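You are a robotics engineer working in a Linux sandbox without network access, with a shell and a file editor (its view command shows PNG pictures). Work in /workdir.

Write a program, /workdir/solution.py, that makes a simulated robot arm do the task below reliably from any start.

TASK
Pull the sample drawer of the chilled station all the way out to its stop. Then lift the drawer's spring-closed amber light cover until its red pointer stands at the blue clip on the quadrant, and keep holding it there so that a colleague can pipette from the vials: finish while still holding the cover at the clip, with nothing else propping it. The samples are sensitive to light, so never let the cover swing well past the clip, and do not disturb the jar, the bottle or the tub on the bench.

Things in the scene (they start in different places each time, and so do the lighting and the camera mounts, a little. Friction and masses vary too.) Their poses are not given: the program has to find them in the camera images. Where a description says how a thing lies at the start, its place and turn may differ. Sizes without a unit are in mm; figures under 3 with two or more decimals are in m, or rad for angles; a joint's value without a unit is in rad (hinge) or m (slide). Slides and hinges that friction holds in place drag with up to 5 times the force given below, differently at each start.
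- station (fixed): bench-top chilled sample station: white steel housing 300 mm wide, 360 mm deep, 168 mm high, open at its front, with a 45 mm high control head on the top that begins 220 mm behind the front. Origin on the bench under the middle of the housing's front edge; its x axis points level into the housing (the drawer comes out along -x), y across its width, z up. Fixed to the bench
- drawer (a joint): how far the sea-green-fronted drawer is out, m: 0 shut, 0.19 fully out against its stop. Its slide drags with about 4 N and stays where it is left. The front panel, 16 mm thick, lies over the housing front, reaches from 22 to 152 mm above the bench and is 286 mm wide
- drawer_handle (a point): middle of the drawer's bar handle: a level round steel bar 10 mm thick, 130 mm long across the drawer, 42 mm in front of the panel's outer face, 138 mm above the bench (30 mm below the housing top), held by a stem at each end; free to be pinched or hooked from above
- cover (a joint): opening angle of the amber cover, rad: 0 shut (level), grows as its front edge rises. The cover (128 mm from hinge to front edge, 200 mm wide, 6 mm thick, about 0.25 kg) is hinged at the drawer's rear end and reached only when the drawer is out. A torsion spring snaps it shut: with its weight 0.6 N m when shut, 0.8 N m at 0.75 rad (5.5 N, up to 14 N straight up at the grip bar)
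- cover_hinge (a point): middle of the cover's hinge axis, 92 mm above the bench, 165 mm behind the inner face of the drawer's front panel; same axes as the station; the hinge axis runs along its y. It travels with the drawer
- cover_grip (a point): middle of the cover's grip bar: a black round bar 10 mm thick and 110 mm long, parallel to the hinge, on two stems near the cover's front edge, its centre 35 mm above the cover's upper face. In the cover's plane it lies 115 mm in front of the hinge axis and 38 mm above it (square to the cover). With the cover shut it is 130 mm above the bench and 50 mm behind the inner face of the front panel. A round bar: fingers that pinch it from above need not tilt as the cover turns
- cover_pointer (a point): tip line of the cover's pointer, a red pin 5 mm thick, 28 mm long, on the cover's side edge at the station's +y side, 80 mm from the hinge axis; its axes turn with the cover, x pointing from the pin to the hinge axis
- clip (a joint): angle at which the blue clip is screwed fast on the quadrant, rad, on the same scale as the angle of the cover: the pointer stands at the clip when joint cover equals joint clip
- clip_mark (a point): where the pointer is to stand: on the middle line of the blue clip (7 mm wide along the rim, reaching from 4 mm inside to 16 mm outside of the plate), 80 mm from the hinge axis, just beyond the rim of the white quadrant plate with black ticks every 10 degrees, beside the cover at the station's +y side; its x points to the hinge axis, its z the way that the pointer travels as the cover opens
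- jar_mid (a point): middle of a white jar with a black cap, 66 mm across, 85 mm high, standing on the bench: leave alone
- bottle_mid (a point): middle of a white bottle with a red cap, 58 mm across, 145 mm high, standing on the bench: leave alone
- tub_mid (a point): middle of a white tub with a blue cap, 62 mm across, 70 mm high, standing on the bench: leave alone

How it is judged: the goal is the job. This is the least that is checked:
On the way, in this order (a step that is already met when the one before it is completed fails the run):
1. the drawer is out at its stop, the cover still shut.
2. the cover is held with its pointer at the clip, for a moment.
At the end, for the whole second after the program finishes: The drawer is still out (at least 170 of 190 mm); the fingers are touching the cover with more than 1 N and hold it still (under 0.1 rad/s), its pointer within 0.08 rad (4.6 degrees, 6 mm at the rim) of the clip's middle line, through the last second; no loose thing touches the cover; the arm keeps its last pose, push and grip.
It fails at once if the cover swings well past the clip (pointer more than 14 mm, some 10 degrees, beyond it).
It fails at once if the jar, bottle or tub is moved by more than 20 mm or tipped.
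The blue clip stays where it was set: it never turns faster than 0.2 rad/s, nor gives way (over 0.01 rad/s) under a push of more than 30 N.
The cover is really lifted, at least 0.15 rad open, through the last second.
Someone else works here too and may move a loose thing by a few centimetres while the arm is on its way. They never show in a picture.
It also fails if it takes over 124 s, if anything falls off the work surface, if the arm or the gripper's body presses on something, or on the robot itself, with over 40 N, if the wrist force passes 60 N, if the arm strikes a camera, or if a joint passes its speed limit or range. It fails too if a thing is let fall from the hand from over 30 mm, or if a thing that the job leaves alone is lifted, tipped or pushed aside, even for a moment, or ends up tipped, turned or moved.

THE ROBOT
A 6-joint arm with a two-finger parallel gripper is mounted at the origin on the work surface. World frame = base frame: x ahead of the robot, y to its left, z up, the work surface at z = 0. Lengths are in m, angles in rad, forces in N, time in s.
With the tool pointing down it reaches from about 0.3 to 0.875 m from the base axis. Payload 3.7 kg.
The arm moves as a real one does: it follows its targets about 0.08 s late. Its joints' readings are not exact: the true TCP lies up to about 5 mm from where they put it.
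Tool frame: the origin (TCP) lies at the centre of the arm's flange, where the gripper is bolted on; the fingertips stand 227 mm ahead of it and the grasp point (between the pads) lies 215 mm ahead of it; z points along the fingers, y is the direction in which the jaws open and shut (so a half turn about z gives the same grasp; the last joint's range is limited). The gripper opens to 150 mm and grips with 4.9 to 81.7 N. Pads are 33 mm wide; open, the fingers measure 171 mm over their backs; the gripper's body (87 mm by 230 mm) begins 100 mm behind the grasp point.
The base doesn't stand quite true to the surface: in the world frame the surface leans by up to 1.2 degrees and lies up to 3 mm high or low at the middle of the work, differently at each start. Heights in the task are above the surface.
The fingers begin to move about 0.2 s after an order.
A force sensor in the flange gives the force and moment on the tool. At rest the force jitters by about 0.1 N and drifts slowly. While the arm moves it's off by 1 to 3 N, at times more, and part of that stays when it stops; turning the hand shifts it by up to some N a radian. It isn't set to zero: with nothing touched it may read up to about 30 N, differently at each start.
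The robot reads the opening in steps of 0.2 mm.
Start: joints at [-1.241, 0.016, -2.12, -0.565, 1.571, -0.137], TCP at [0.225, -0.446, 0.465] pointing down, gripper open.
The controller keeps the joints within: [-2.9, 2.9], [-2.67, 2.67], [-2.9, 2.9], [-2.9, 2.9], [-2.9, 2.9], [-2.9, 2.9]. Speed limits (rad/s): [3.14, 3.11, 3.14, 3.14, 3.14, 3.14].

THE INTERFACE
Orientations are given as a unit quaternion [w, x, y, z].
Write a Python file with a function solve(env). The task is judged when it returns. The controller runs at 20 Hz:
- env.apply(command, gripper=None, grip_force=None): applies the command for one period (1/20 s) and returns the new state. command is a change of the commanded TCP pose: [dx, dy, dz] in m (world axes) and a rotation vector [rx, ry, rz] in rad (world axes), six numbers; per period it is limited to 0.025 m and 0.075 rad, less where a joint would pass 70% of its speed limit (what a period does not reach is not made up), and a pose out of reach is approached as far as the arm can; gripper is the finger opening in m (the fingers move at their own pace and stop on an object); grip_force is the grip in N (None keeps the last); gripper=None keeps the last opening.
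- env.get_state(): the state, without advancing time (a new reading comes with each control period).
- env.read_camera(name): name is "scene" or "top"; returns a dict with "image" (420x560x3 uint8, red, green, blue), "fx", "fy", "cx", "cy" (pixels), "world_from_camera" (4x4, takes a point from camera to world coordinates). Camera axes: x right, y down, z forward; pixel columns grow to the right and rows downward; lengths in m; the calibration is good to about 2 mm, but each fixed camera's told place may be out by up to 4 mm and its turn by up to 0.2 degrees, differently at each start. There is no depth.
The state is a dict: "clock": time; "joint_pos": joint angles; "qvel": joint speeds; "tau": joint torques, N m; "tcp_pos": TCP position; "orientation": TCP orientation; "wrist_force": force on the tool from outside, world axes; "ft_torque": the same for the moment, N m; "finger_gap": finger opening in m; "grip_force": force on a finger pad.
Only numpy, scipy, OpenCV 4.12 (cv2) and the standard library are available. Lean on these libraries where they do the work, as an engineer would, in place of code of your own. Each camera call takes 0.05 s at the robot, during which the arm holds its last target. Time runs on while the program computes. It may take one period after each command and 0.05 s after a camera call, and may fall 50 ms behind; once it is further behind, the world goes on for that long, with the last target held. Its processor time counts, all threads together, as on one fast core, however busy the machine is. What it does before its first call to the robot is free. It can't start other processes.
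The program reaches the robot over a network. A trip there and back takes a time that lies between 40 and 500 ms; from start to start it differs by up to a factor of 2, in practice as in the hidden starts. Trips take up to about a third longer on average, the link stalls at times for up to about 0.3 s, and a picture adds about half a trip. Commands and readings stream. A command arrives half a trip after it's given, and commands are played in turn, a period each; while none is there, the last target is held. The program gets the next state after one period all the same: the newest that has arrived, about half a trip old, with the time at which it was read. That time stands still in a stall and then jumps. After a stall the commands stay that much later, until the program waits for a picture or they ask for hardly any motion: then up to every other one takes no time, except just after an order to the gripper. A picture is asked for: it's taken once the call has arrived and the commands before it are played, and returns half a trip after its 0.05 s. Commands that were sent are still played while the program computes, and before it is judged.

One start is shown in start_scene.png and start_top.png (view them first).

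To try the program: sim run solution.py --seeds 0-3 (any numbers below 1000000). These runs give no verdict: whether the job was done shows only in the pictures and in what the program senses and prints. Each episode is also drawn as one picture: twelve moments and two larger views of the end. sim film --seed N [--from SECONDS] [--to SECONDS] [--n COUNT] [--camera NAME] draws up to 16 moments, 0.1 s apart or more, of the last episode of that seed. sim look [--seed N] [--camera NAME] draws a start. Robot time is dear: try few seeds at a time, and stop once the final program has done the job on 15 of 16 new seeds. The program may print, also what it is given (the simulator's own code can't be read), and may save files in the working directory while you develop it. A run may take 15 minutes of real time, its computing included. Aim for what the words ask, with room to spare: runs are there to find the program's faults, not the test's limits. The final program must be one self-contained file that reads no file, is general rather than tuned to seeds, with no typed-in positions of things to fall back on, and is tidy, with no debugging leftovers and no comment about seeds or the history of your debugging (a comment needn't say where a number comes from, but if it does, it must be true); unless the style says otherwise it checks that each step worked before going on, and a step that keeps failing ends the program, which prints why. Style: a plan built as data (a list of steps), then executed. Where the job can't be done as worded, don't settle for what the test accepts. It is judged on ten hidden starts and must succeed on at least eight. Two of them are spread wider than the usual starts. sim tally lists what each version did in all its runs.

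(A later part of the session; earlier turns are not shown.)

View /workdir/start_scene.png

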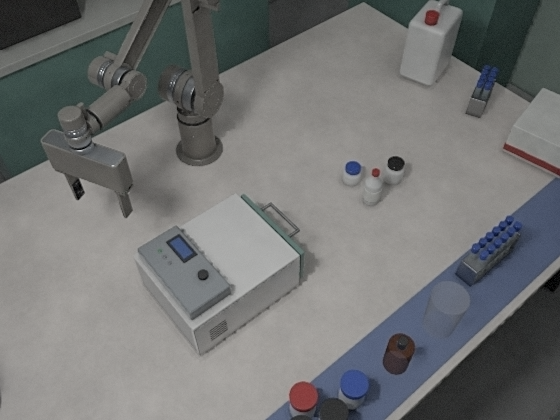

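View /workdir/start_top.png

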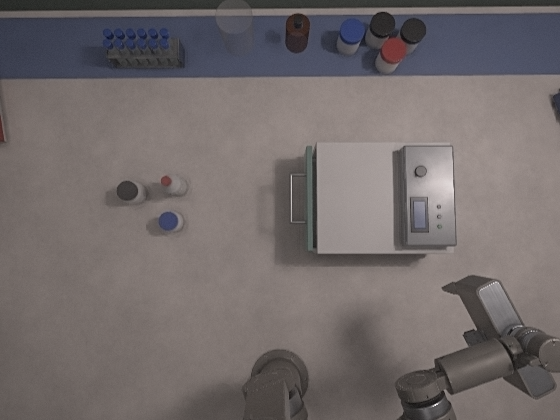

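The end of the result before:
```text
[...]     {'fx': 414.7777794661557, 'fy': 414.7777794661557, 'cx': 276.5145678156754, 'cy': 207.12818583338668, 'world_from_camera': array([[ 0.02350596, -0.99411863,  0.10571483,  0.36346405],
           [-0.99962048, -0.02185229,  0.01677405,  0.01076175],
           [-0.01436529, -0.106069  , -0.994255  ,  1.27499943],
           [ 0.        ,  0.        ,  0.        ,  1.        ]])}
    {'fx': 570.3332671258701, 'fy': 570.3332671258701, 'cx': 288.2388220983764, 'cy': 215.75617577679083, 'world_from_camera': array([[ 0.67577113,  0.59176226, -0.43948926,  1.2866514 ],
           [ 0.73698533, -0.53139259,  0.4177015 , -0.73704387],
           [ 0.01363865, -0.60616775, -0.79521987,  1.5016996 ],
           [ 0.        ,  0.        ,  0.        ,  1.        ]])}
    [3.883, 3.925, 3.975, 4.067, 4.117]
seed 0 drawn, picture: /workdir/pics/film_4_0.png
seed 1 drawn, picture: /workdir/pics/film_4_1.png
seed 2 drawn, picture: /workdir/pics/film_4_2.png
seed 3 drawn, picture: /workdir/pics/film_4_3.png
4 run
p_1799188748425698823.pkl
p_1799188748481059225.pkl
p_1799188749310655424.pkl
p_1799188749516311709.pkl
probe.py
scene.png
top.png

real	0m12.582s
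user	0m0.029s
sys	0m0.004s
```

```bash
cd /workdir; python3 -c "
import cv2,numpy as np,pickle,glob
rows=[]
for f in sorted(glob.glob('dev/p_*.pkl')):
  d=pickle.load(open(f,'rb'))
  print(f,d['top'][0]['world_from_camera'][:3,3], (d['top'][0]['image'].astype(float)-d['top'][1]['image']).std((0,1)),(d['scene'][0]['image'].astype(float)-d['scene'][1]['image']).std((0,1)))
  a=d['top'][0]['image'][90:320,280:520];b=d['scene'][0]['image'][180:410,80:330]
  rows.append(cv2.resize(np.hstack([a,b])[...,::-1],None,fx=3.5,fy=3.5,interpolation=cv2.INTER_CUBIC))
cv2.imwrite('dev/v.png',np.vstack(rows[:2]));cv2.imwrite('dev/v2.png',np.vstack(rows[2:]))
"
```

View /workdir/dev/v.png

View /workdir/dev/v2.png

```text
dev/p_1799188748425698823.pkl [0.3710629  0.01730421 1.27764061] [2.3088237  2.3148781  2.30640908] [2.8914054  2.89412718 2.88742938]
dev/p_1799188748481059225.pkl [0.36346405 0.01076175 1.27499943] [2.18075429 2.18396259 2.17804613] [2.51764825 2.52122995 2.51468298]
dev/p_1799188749310655424.pkl [0.38703244 0.01852709 1.2774235 ] [2.26682858 2.26899574 2.26278092] [2.98044987 2.98158125 2.97388922]
dev/p_1799188749516311709.pkl [ 0.38135019 -0.00666567  1.25537014] [2.19853514 2.20298478 2.19661661] [3.12771033 3.13494016 3.12977406]
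```

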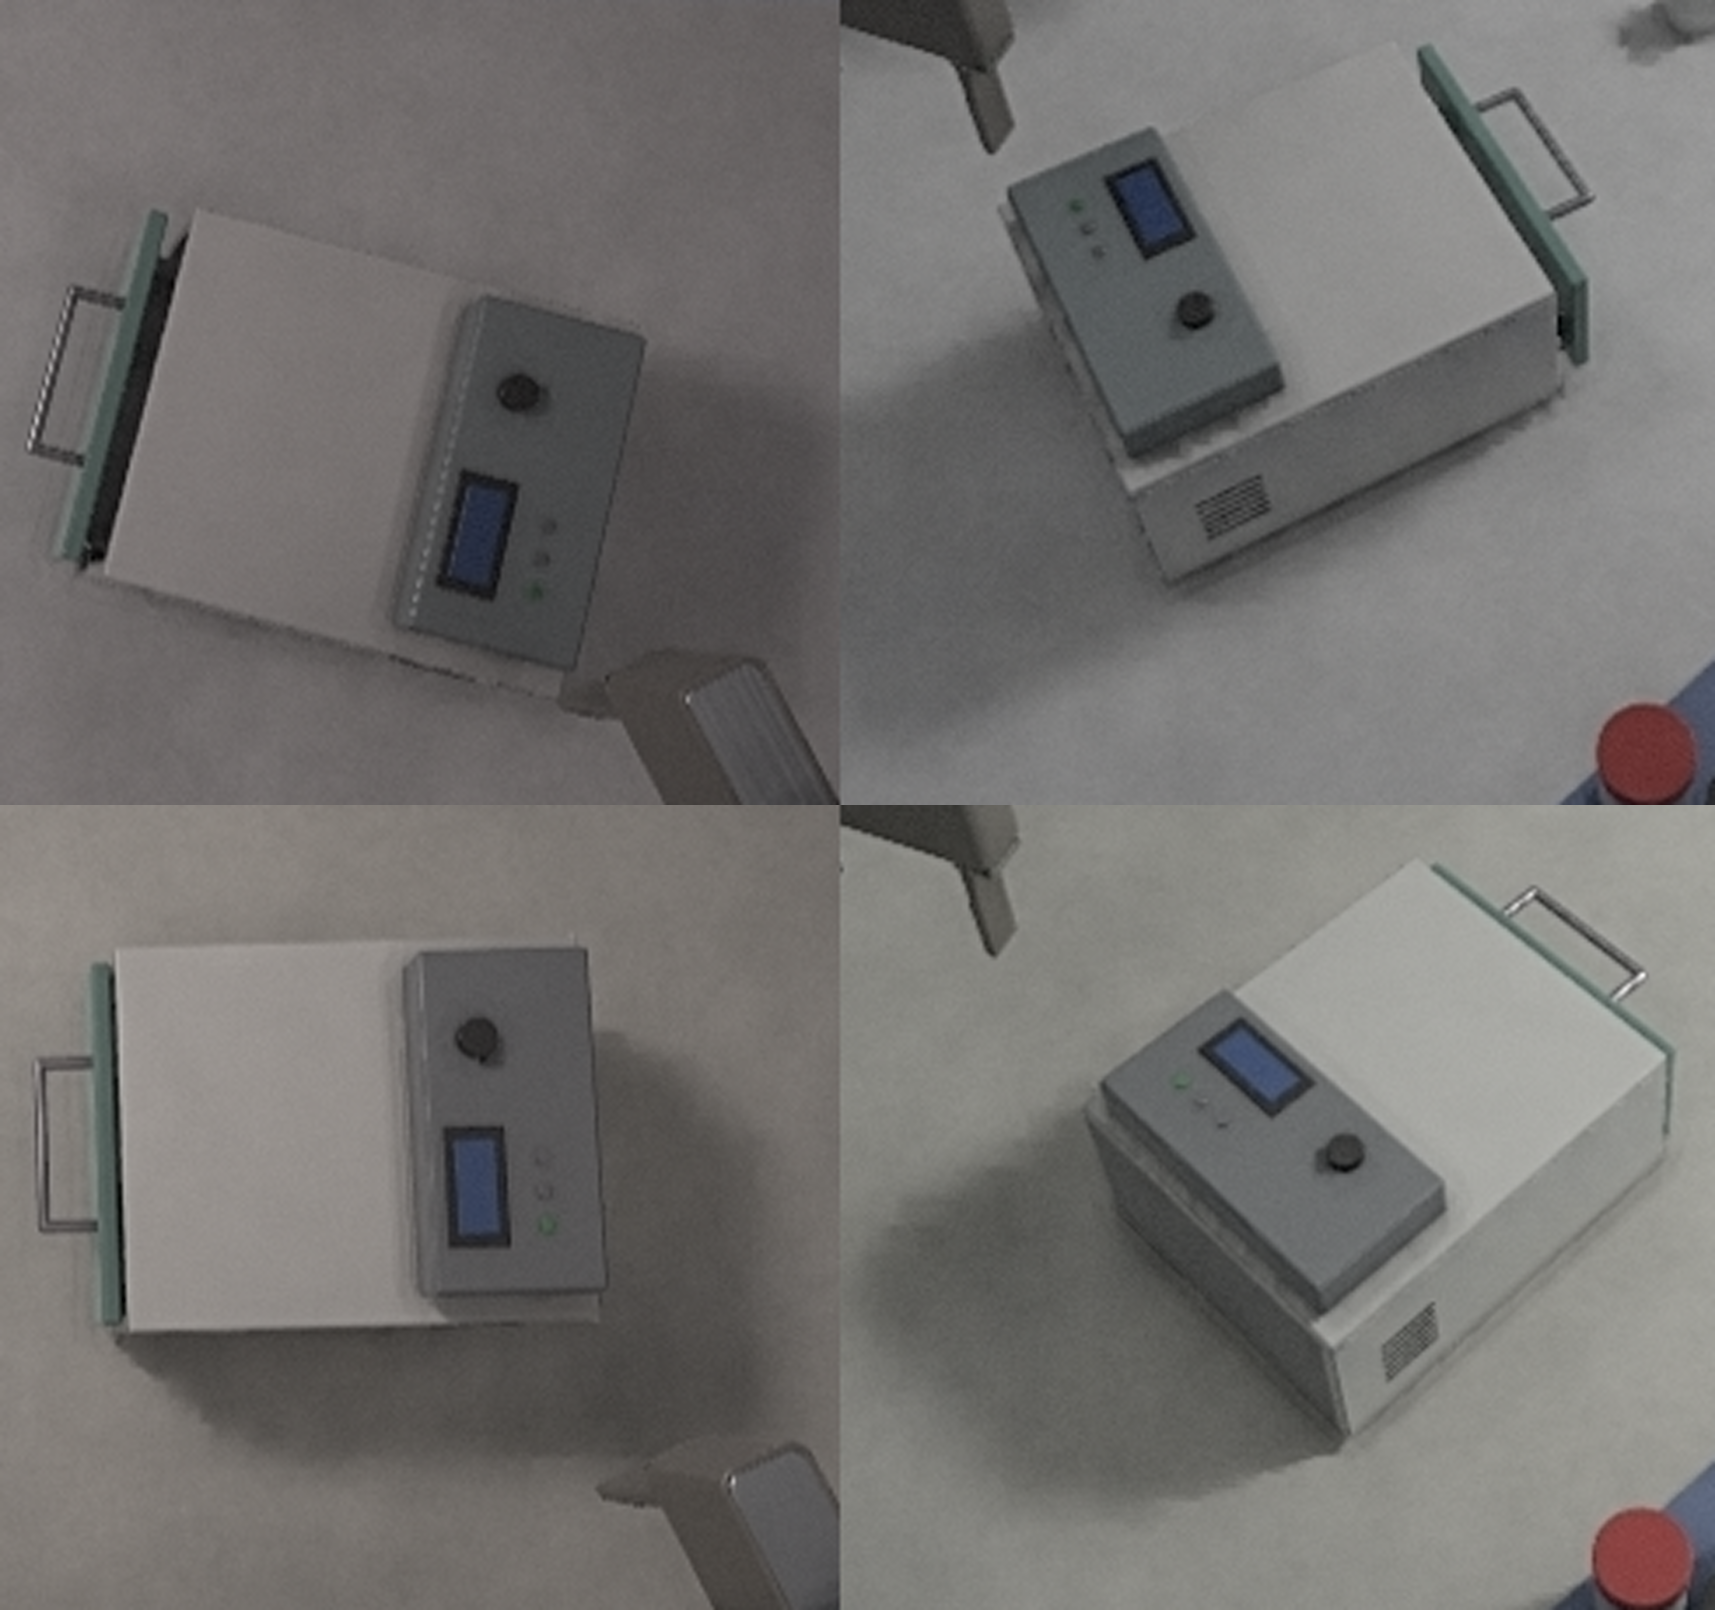

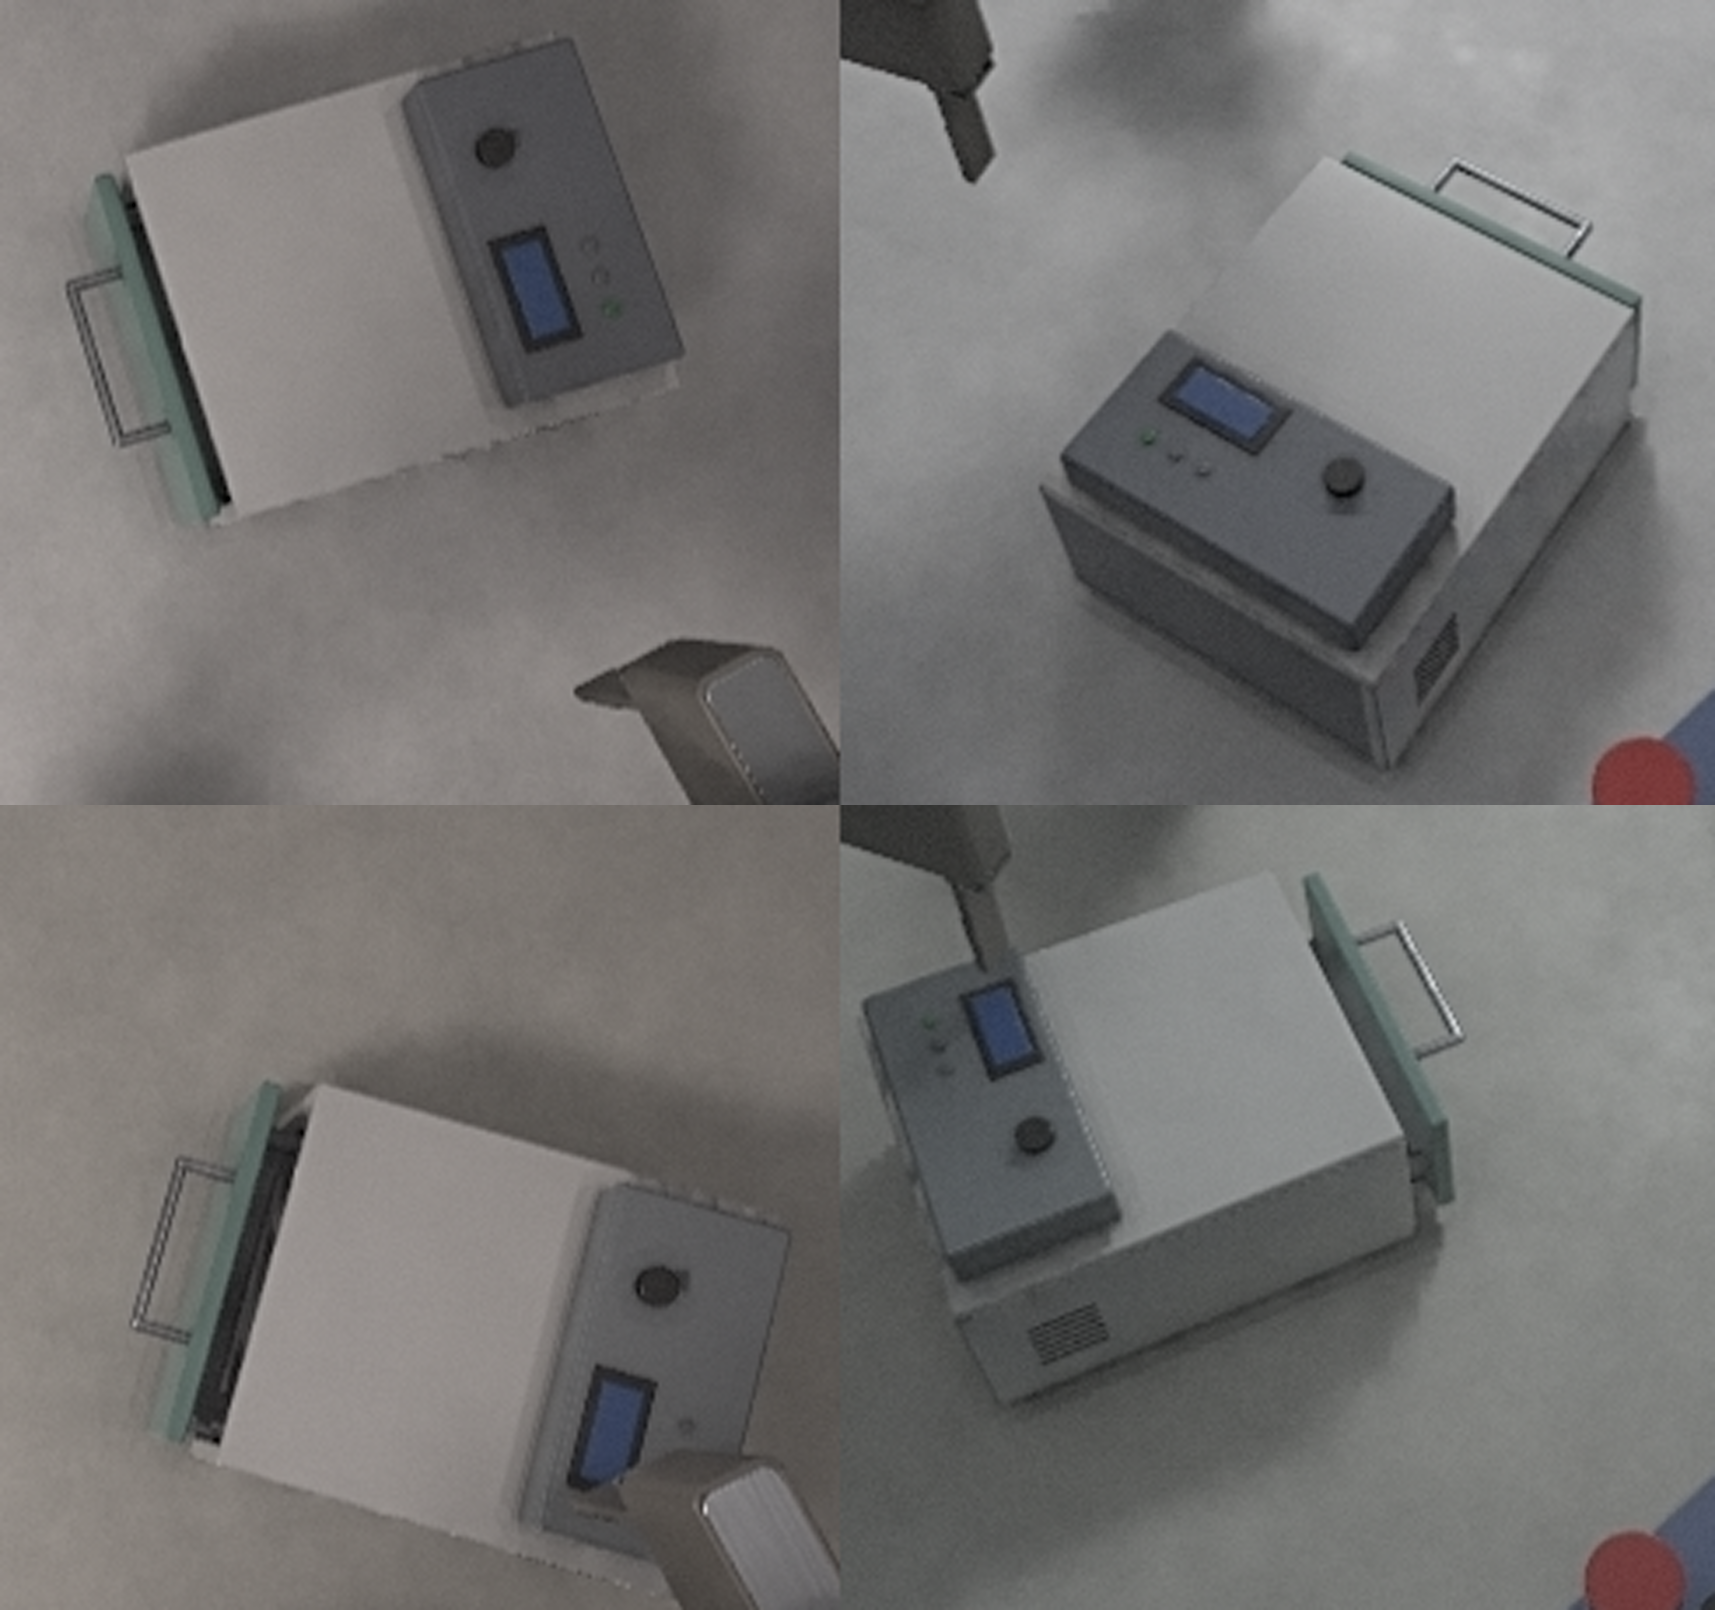

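```bash
cd /workdir; cat > dev/vis.py <<'E'
from dataclasses import dataclass

import cv2
import numpy as np
from scipy import ndimage
from scipy.optimize import least_squares
from scipy.spatial.transform import Rotation

# Station geometry in m. The drawer frame has the station's axes; its origin lies on the
# bench under the middle of the front panel's inner face.
TRAVEL = 0.190
HOUSING_TOP, HOUSING_HALF, HEAD_FRONT = 0.168, 0.150, 0.220
PANEL_BOTTOM, PANEL_TOP, PANEL_HALF, PANEL_THICK = 0.022, 0.152, 0.143, 0.016
HANDLE = np.array([-0.058, 0.0, 0.138])
HANDLE_HALF = 0.065
BAR = 0.010
HINGE = np.array([0.165, 0.0, 0.092])
GRIP_AHEAD, GRIP_ABOVE = 0.115, 0.038
POINTER_RADIUS = 0.080

CAMERAS = ("top", "scene")


class StepFailed(Exception):
    """A step's check did not pass."""


class View:
    """The mean of a few pictures from one camera, with its calibration."""

    def __init__(self, shots):
        self.rgb = np.mean([s["image"] for s in shots], axis=0).astype(np.float32)
        self.grey = cv2.cvtColor(self.rgb, cv2.COLOR_RGB2GRAY)
        shot = shots[0]
        self.focal = np.array([shot["fx"], shot["fy"]])
        self.centre = np.array([shot["cx"], shot["cy"]])
        pose = np.asarray(shot["world_from_camera"])
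        self.axes, self.eye = pose[:3, :3], pose[:3, 3]

    def project(self, points):
        local = (points - self.eye) @ self.axes
        return local[..., :2] / local[..., 2:] * self.focal + self.centre

    def unproject(self, pixels, height):
        rays = np.c_[(pixels - self.centre) / self.focal, np.ones(len(pixels))] @ self.axes.T
        return self.eye + rays * (height - self.eye[2]) / rays[:, 2:]


def sample(image, pixels):
    """Cubic interpolation of an image at an (n, m, 2) array of pixel positions."""
    return ndimage.map_coordinates(image, [pixels[..., 1], pixels[..., 0]], order=3,
                                   prefilter=False, mode="nearest")


class Drawer:
    """Where the drawer is: x, y, z, yaw, two leans, how far out, and a pixel shift per camera."""

    def __init__(self, params):
        self.params = np.array(params, float)
        self.origin, self.yaw, self.out = self.params[:3], self.params[3], self.params[6]
        self.axes = Rotation.from_euler("ZYX", self.params[3:6]).as_matrix()
        self.shift = dict(zip(CAMERAS, self.params[7:].reshape(2, 2)))

    def world(self, points):
        return np.asarray(points) @ self.axes.T + self.origin

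    def pixels(self, views, camera, points):
        return views[camera].project(self.world(points)) + self.shift[camera]


def panel_guesses(view):
    """Rough (x, y, yaw) for each green strip of the panel's size, facing either way."""
    red, green, blue = cv2.split(cv2.GaussianBlur(view.rgb, (0, 0), 0.8))
    tint = (green - red) / (green + red + 20)
    mask = (tint - np.median(tint) > 0.05) & (green > 0.95 * blue)
    count, labels, stats, _ = cv2.connectedComponentsWithStats(
        cv2.morphologyEx(mask.astype(np.uint8), cv2.MORPH_CLOSE, np.ones((5, 5), np.uint8)))
    guesses = []
    for label in range(1, count):
        if stats[label, cv2.CC_STAT_AREA] < 150:
            continue
        points = view.unproject(np.argwhere(labels == label)[:, ::-1], PANEL_TOP)[:, :2]
        middle = points.mean(axis=0)
        axes = np.linalg.eigh(np.cov(points.T))[1]
        width, length = np.ptp((points - middle) @ axes, axis=0)
        if width < 0.08 and abs(length - 2 * PANEL_HALF) < 0.06:
            yaw = np.arctan2(axes[1, 0], axes[0, 0])
            guesses += [(*middle, yaw), (*middle, yaw + np.pi)]
    return guesses


def outline(camera):
    """Pieces of edges and rods that a camera sees: (ends, is a rod, belongs to the housing)."""
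    hx, _, hz = HANDLE
    lines = [((x, -0.135, PANEL_TOP), (x, 0.135, PANEL_TOP), 4, False, False)
             for x in (0, -PANEL_THICK)]
    lines += [((hx, -0.055, hz), (hx, 0.055, hz), 3, True, False),
              ((0, -0.14, HOUSING_TOP), (0, 0.14, HOUSING_TOP), 4, False, True)]
    for side in (-1, 1):
        stem, end, wall = side * HANDLE_HALF, side * PANEL_HALF, side * HOUSING_HALF
        lines += [((hx + 0.008, stem, hz), (hx + 0.030, stem, hz), 1, True, False),
                  ((-0.013, end, PANEL_TOP), (-0.003, end, PANEL_TOP), 1, False, False),
                  ((0.01, wall, HOUSING_TOP), (HEAD_FRONT - 0.04, wall, HOUSING_TOP), 3, False, True)]
    pieces = []
    for start, stop, count, rod, fixed in lines:
        knots = np.linspace(start, stop, count + 1)
        pieces += [(knots[i:i + 2], rod, fixed) for i in range(count)]
    return tuple(np.array(column) for column in zip(*pieces))


ENDS, IS_ROD, ON_HOUSING = outline(None)


def outline_pixels(views, camera, drawer):
    ends = ENDS.copy()
    ends[ON_HOUSING, :, 0] += drawer.out
    return drawer.pixels(views, camera, ends)


def line_responses(view, ends, offsets):
    """How much the picture looks like each piece, for offsets (pixels) across it."""
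    along = ends[:, 1] - ends[:, 0]
    normal = along[:, ::-1] * [1, -1] / np.linalg.norm(along, axis=1, keepdims=True)
    spots = np.linspace(ends[:, 0], ends[:, 1], 12, axis=1)

    def grey(extra):
        across = (offsets + extra)[None, None, :, None] * normal[:, None, None]
        return np.log(sample(view.grey, spots[:, :, None] + across).mean(axis=1) + 30)

    edge = np.abs(grey(0.6) - grey(-0.6))
    rod = np.sqrt(np.abs(grey(2.8) - grey(1.2)) * np.abs(grey(-2.8) - grey(-1.2)))
    return np.where(IS_ROD[:, None], rod, edge), normal


def outline_score(views, drawer, cameras, pieces):
    return sum(np.sqrt(line_responses(views[c], outline_pixels(views, c, drawer), np.zeros(1))[0][pieces]).sum()
               for c in cameras)


def sweep(views, drawer, direction, amounts, cameras, pieces):
    """The best-matching drawer among those with parameters changed along one direction."""
    trials = (Drawer(drawer.params + amount * direction) for amount in amounts)
    return max(trials, key=lambda trial: outline_score(views, trial, cameras, pieces))


def rough_fit(views, guess):
    unit = np.eye(11)
    drawer = Drawer([guess[0], guess[1], 0, guess[2]] + [0] * 7)
    inward, across = (drawer.axes[:, i] @ unit[:3] for i in (0, 1))
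    top, every = ["top"], slice(None)
    for direction, amounts, cameras, pieces in (
            (inward, np.arange(-0.020, 0.040, 0.0012), top, ~ON_HOUSING),
            (across, np.arange(-0.024, 0.024, 0.0012), top, ~ON_HOUSING),
            (unit[3], np.arange(-0.04, 0.04, 0.005), top, ~ON_HOUSING),
            (inward, np.arange(-0.020, 0.020, 0.001), top, ~ON_HOUSING),
            (unit[6], np.arange(-0.002, TRAVEL + 0.01, 0.0015), CAMERAS, ON_HOUSING),
            (unit[9], np.arange(-4, 4.1, 0.5), ["scene"], every),
            (unit[10], np.arange(-4, 4.1, 0.5), ["scene"], every)):
        drawer = sweep(views, drawer, direction, amounts, cameras, pieces)
    return drawer


def refine(views, drawer, reach):
    """Fit the outline to the nearest lines in both pictures; also the share of it that matches."""
    offsets = np.arange(-reach, reach + 0.01, 0.1)
    found = {}
    for camera in CAMERAS:
        ends = outline_pixels(views, camera, drawer)
        response, normal = line_responses(views[camera], ends, offsets)
        peak = response.argmax(axis=1)
        weight = np.clip(response.max(axis=1) / 0.05, 0, 1) * (peak > 0) * (peak < len(offsets) - 1)
        found[camera] = ends.mean(axis=1) + offsets[peak, None] * normal, normal, weight

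    def misses(trial):
        return np.concatenate([((outline_pixels(views, c, trial).mean(axis=1) - spot) * normal).sum(axis=1)
                               for c, (spot, normal, _) in found.items()])

    weights = np.concatenate([weight for _, _, weight in found.values()])

    def residuals(params):
        miss = weights * misses(Drawer(params)) / 0.3
        return np.r_[np.sign(miss) * np.sqrt(2 * np.log1p(miss ** 2 / 2)),
                     params[2] / 0.003, params[4:6] / 0.01, params[7:] / 1.0]

    drawer = Drawer(least_squares(residuals, drawer.params, x_scale="jac").x)
    return drawer, np.mean((np.abs(misses(drawer)) < 0.7) & (weights > 0.3))


def find_drawer(views):
    fits = []
    for guess in panel_guesses(views["top"]):
        drawer = rough_fit(views, guess)
        for reach in (3.0, 2.0, 1.5):
            drawer, match = refine(views, drawer, reach)
        fits.append((match, drawer))
    print([round(m,2) for m,_ in fits])
    match, drawer = max(fits, key=lambda fit: fit[0], default=(0.0, None))
    if match < 0.6:
        raise StepFailed(f"the station is not recognised ({match:.0%} of its outline matches)")
    return drawer
E
cat > dev/t1.py <<'E'
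import sys,glob,pickle,time;sys.path.insert(0,'dev')
from vis import *
np.set_printoptions(precision=4,suppress=True,linewidth=200)
rows=[]
for f in sorted(glob.glob('dev/p_*.pkl')):
    d=pickle.load(open(f,'rb'));v={c:View(d[c][:1]) for c in CAMERAS}
    t=time.time();D=find_drawer(v);print(D.params,time.time()-t)
    r=[]
    for c in CAMERAS:
        o=(D.pixels(v,c,[.05,0,.15])-80).astype(int);S=5
        im=cv2.resize(v[c].rgb[o[1]:o[1]+160,o[0]:o[0]+160,::-1].astype(np.uint8),None,fx=S,fy=S,interpolation=cv2.INTER_CUBIC)
        for a,b in ((outline_pixels(v,c,D)-o+.5)*S-.5).round().astype(int): cv2.line(im,tuple(a),tuple(b),(0,0,255))
        r.append(im)
    rows.append(np.vstack(r))
cv2.imwrite('dev/v.png',cv2.resize(np.hstack(rows),None,fx=.625,fy=.625,interpolation=cv2.INTER_AREA))
E
python3 dev/t1.py
```

View /workdir/dev/v.png

```text
[np.float64(0.64), np.float64(0.4)]
[ 0.5241 -0.1097 -0.0022 -1.8179  0.0157 -0.0023  0.0045  0.4062 -0.5915 -0.2015 -1.2405] 0.9977171421051025
[np.float64(0.26), np.float64(0.36), np.float64(0.8), np.float64(0.42)]
[ 0.5474 -0.0665 -0.0028 -1.5202  0.0167  0.023   0.0006  0.0101 -0.2599  0.128   0.4119] 1.5133640766143799
[np.float64(0.92), np.float64(0.42)]
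[ 0.5583 -0.1259 -0.0079 -1.3023 -0.0035 -0.0077  0.0085 -0.495   0.2614 -0.2152  0.6909] 0.7018208503723145
[np.float64(0.74), np.float64(0.44)]
[ 0.4677 -0.1826 -0.003  -1.8645  0.0054 -0.0081  0.0235  0.0139  0.0218 -0.1483 -0.3927] 1.0680878162384033
```

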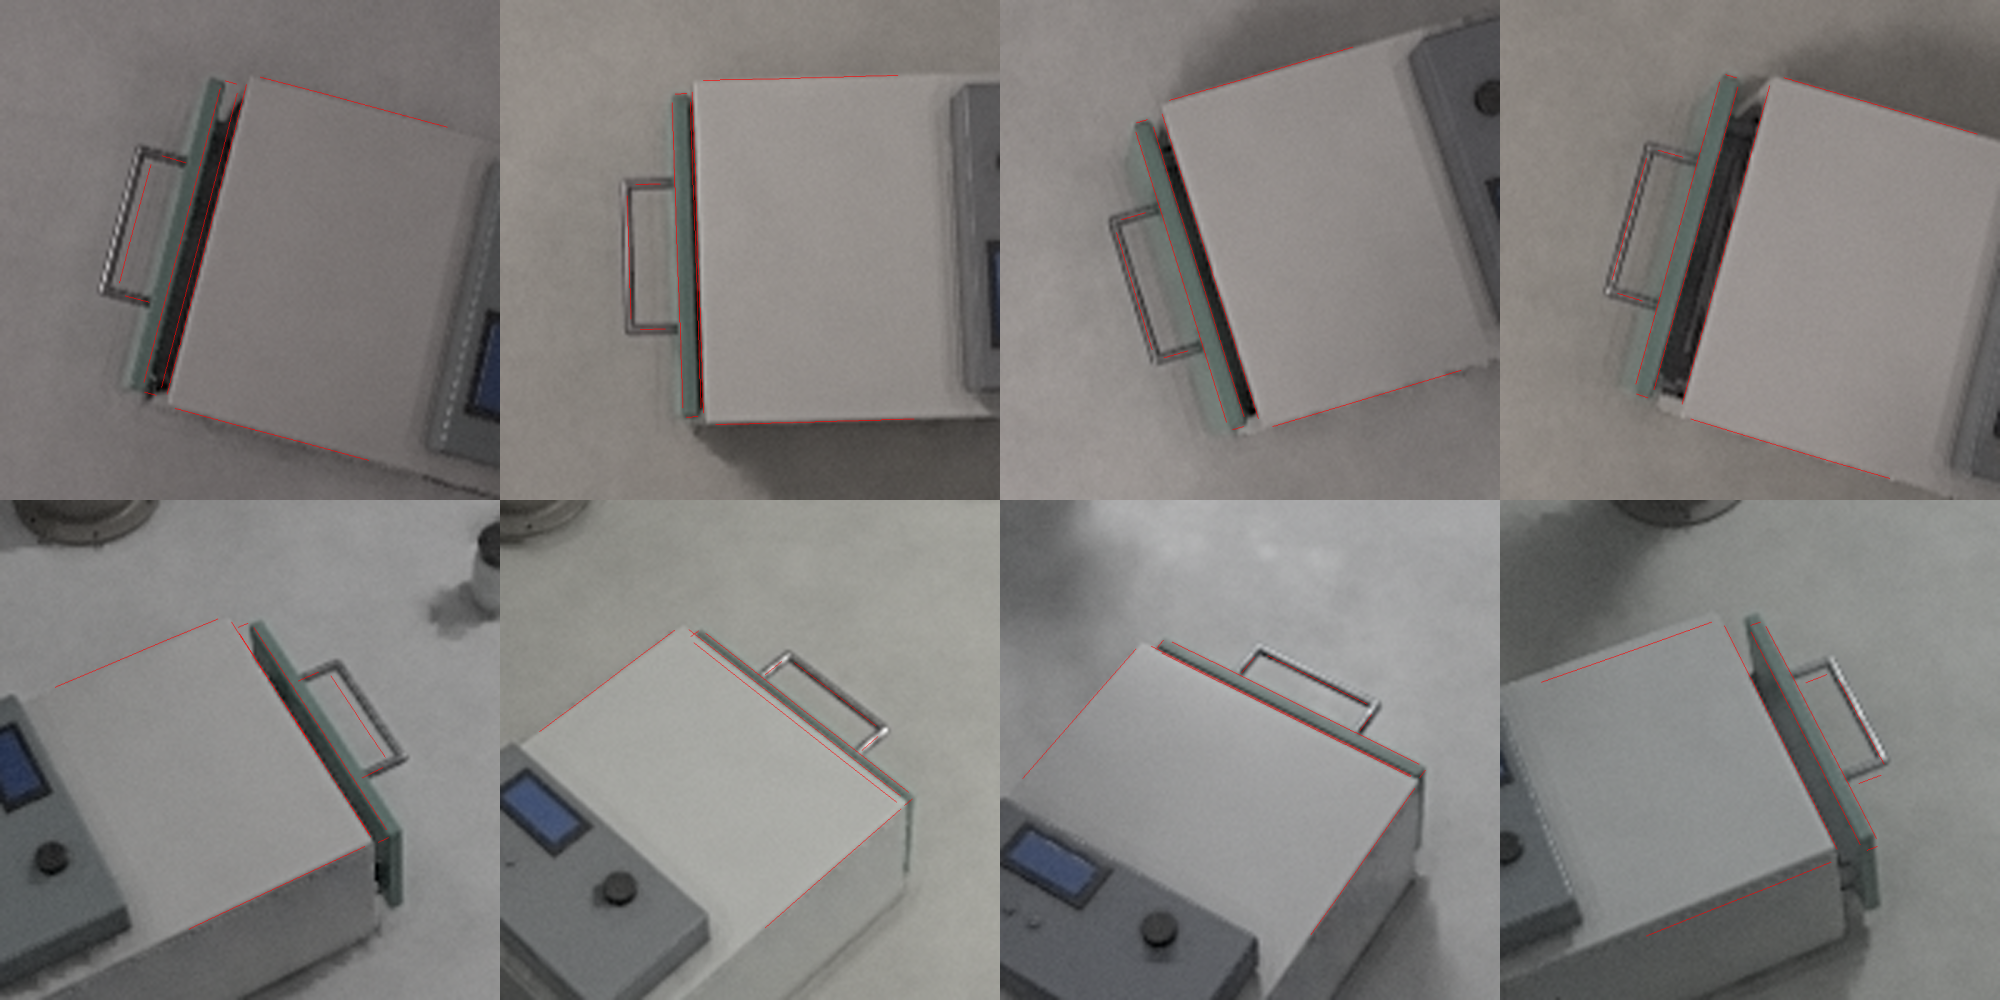

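```bash
cd /workdir; python3 - <<'E'
s=open('dev/vis.py').read()
a=s.index('def rough_fit');b=s.index('def refine')
s=s[:a]+'''def match_front(views, camera, drawer):
    """Pixel of the handle's middle, from matching its U and the green strip seen from above."""
    cell, reach = 0.001, 36

    def scores(image, height, x_range, y_half, shape):
        xs = np.arange(x_range[0] / cell - reach, x_range[1] / cell + reach) * cell
        ys = np.arange(-y_half / cell - reach, y_half / cell + reach) * cell
        x, y = np.meshgrid(xs, ys, indexing="ij")
        flat = sample(image, drawer.pixels(views, camera, np.dstack([x, y, np.full_like(x, height)])))
        template = shape(x, np.abs(y))[reach:-reach, reach:-reach].astype(np.float32)
        return cv2.matchTemplate(flat, template, cv2.TM_CCOEFF_NORMED)

    def handle(x, y):
        return np.abs(np.maximum(HANDLE[0] - x, y - HANDLE_HALF)) < BAR / 2

    def strip(x, y):
        return (x > -PANEL_THICK) & (x < 0) & (y < PANEL_HALF)

    view = views[camera]
    total = (scores(view.thin, HANDLE[2], (-0.080, -0.032), 0.090, handle)
             + scores(view.green, PANEL_TOP, (-0.040, 0.024), 0.170, strip))
    best = (np.array(np.unravel_index(total.argmax(), total.shape)) - reach) * cell
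    return drawer.pixels(views, camera, HANDLE + [*best, 0]), total.max()


def rough_fit(views, guess):
    unit = np.eye(11)
    drawer = Drawer([guess[0], guess[1], 0, guess[2]] + [0] * 7)
    spots, scores = zip(*(match_front(views, c, drawer) for c in CAMERAS))
    handle = least_squares(lambda p: np.ravel([views[c].project(p) for c in CAMERAS]) - np.ravel(spots),
                           drawer.world(HANDLE)).x
    drawer = Drawer(np.r_[drawer.origin + handle - drawer.world(HANDLE), drawer.params[3:7],
                          np.ravel(spots) - np.ravel([views[c].project(handle) for c in CAMERAS])])
    return drawer, sum(scores)


'''+s[b:]
a=s.index('def find_drawer')
s=s[:a]+'''def find_drawer(views):
    fits = [rough_fit(views, guess) for guess in panel_guesses(views["top"])]
    if not fits:
        raise StepFailed("no green drawer front is in sight")
    drawer = max(fits, key=lambda fit: fit[1])[0]
    unit = np.eye(11)
    drawer = sweep(views, drawer, unit[3], np.arange(-0.04, 0.04, 0.004), CAMERAS, ~ON_HOUSING)
    drawer = sweep(views, drawer, unit[6], np.arange(-0.002, TRAVEL + 0.01, 0.0015), CAMERAS, ON_HOUSING)
    for reach in (2.5, 2.0, 1.5):
        drawer, match = refine(views, drawer, reach)
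    print([round(float(m),2) for _,m in fits],match)
    if match < 0.6:
        raise StepFailed(f"the station is not recognised ({match:.0%} of its outline matches)")
    return drawer
'''
s=s.replace('''        shot = shots[0]
''','''        red, green, _ = cv2.split(cv2.GaussianBlur(self.rgb, (0, 0), 0.8))
        tint = (green - red) / (green + red + 20)
        self.green = tint - np.median(tint)
        plain = cv2.medianBlur(self.grey.astype(np.uint8), 13)
        self.thin = np.tanh(np.abs(self.grey - plain) / 15)
        shot = shots[0]
''')
s=s.replace('''    red, green, blue = cv2.split(cv2.GaussianBlur(view.rgb, (0, 0), 0.8))
    tint = (green - red) / (green + red + 20)
    mask = (tint - np.median(tint) > 0.05) & (green > 0.95 * blue)
''','''    mask = (view.green > 0.05) & (view.rgb[..., 1] > 0.95 * view.rgb[..., 2])
''')
open('dev/vis.py','w').write(s)
E
python3 dev/t1.py
```

View /workdir/dev/v.png

```text
[3.21, 1.6] 0.92
[ 0.5271 -0.0975 -0.0037 -1.8158  0.0178  0.0036  0.0165  0.6935 -0.7449 -0.045  -1.3113] 0.40813636779785156
[0.58, 0.87, 3.37, 1.81] 0.8
[ 0.5473 -0.0666 -0.0026 -1.5203  0.0165  0.0224  0.0006 -0.0195 -0.2484  0.1428  0.459 ] 0.4841926097869873
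[3.24, 1.49] 0.92
[ 0.5582 -0.1258 -0.008  -1.3025 -0.0035 -0.0073  0.0085 -0.4924  0.2208 -0.2278  0.686 ] 0.37850165367126465
[3.19, 1.39] 0.9
[ 0.464  -0.1812 -0.0024 -1.8634  0.0097 -0.0027  0.0232  0.3625 -1.6586 -1.1254 -2.3039] 0.36399006843566895
```

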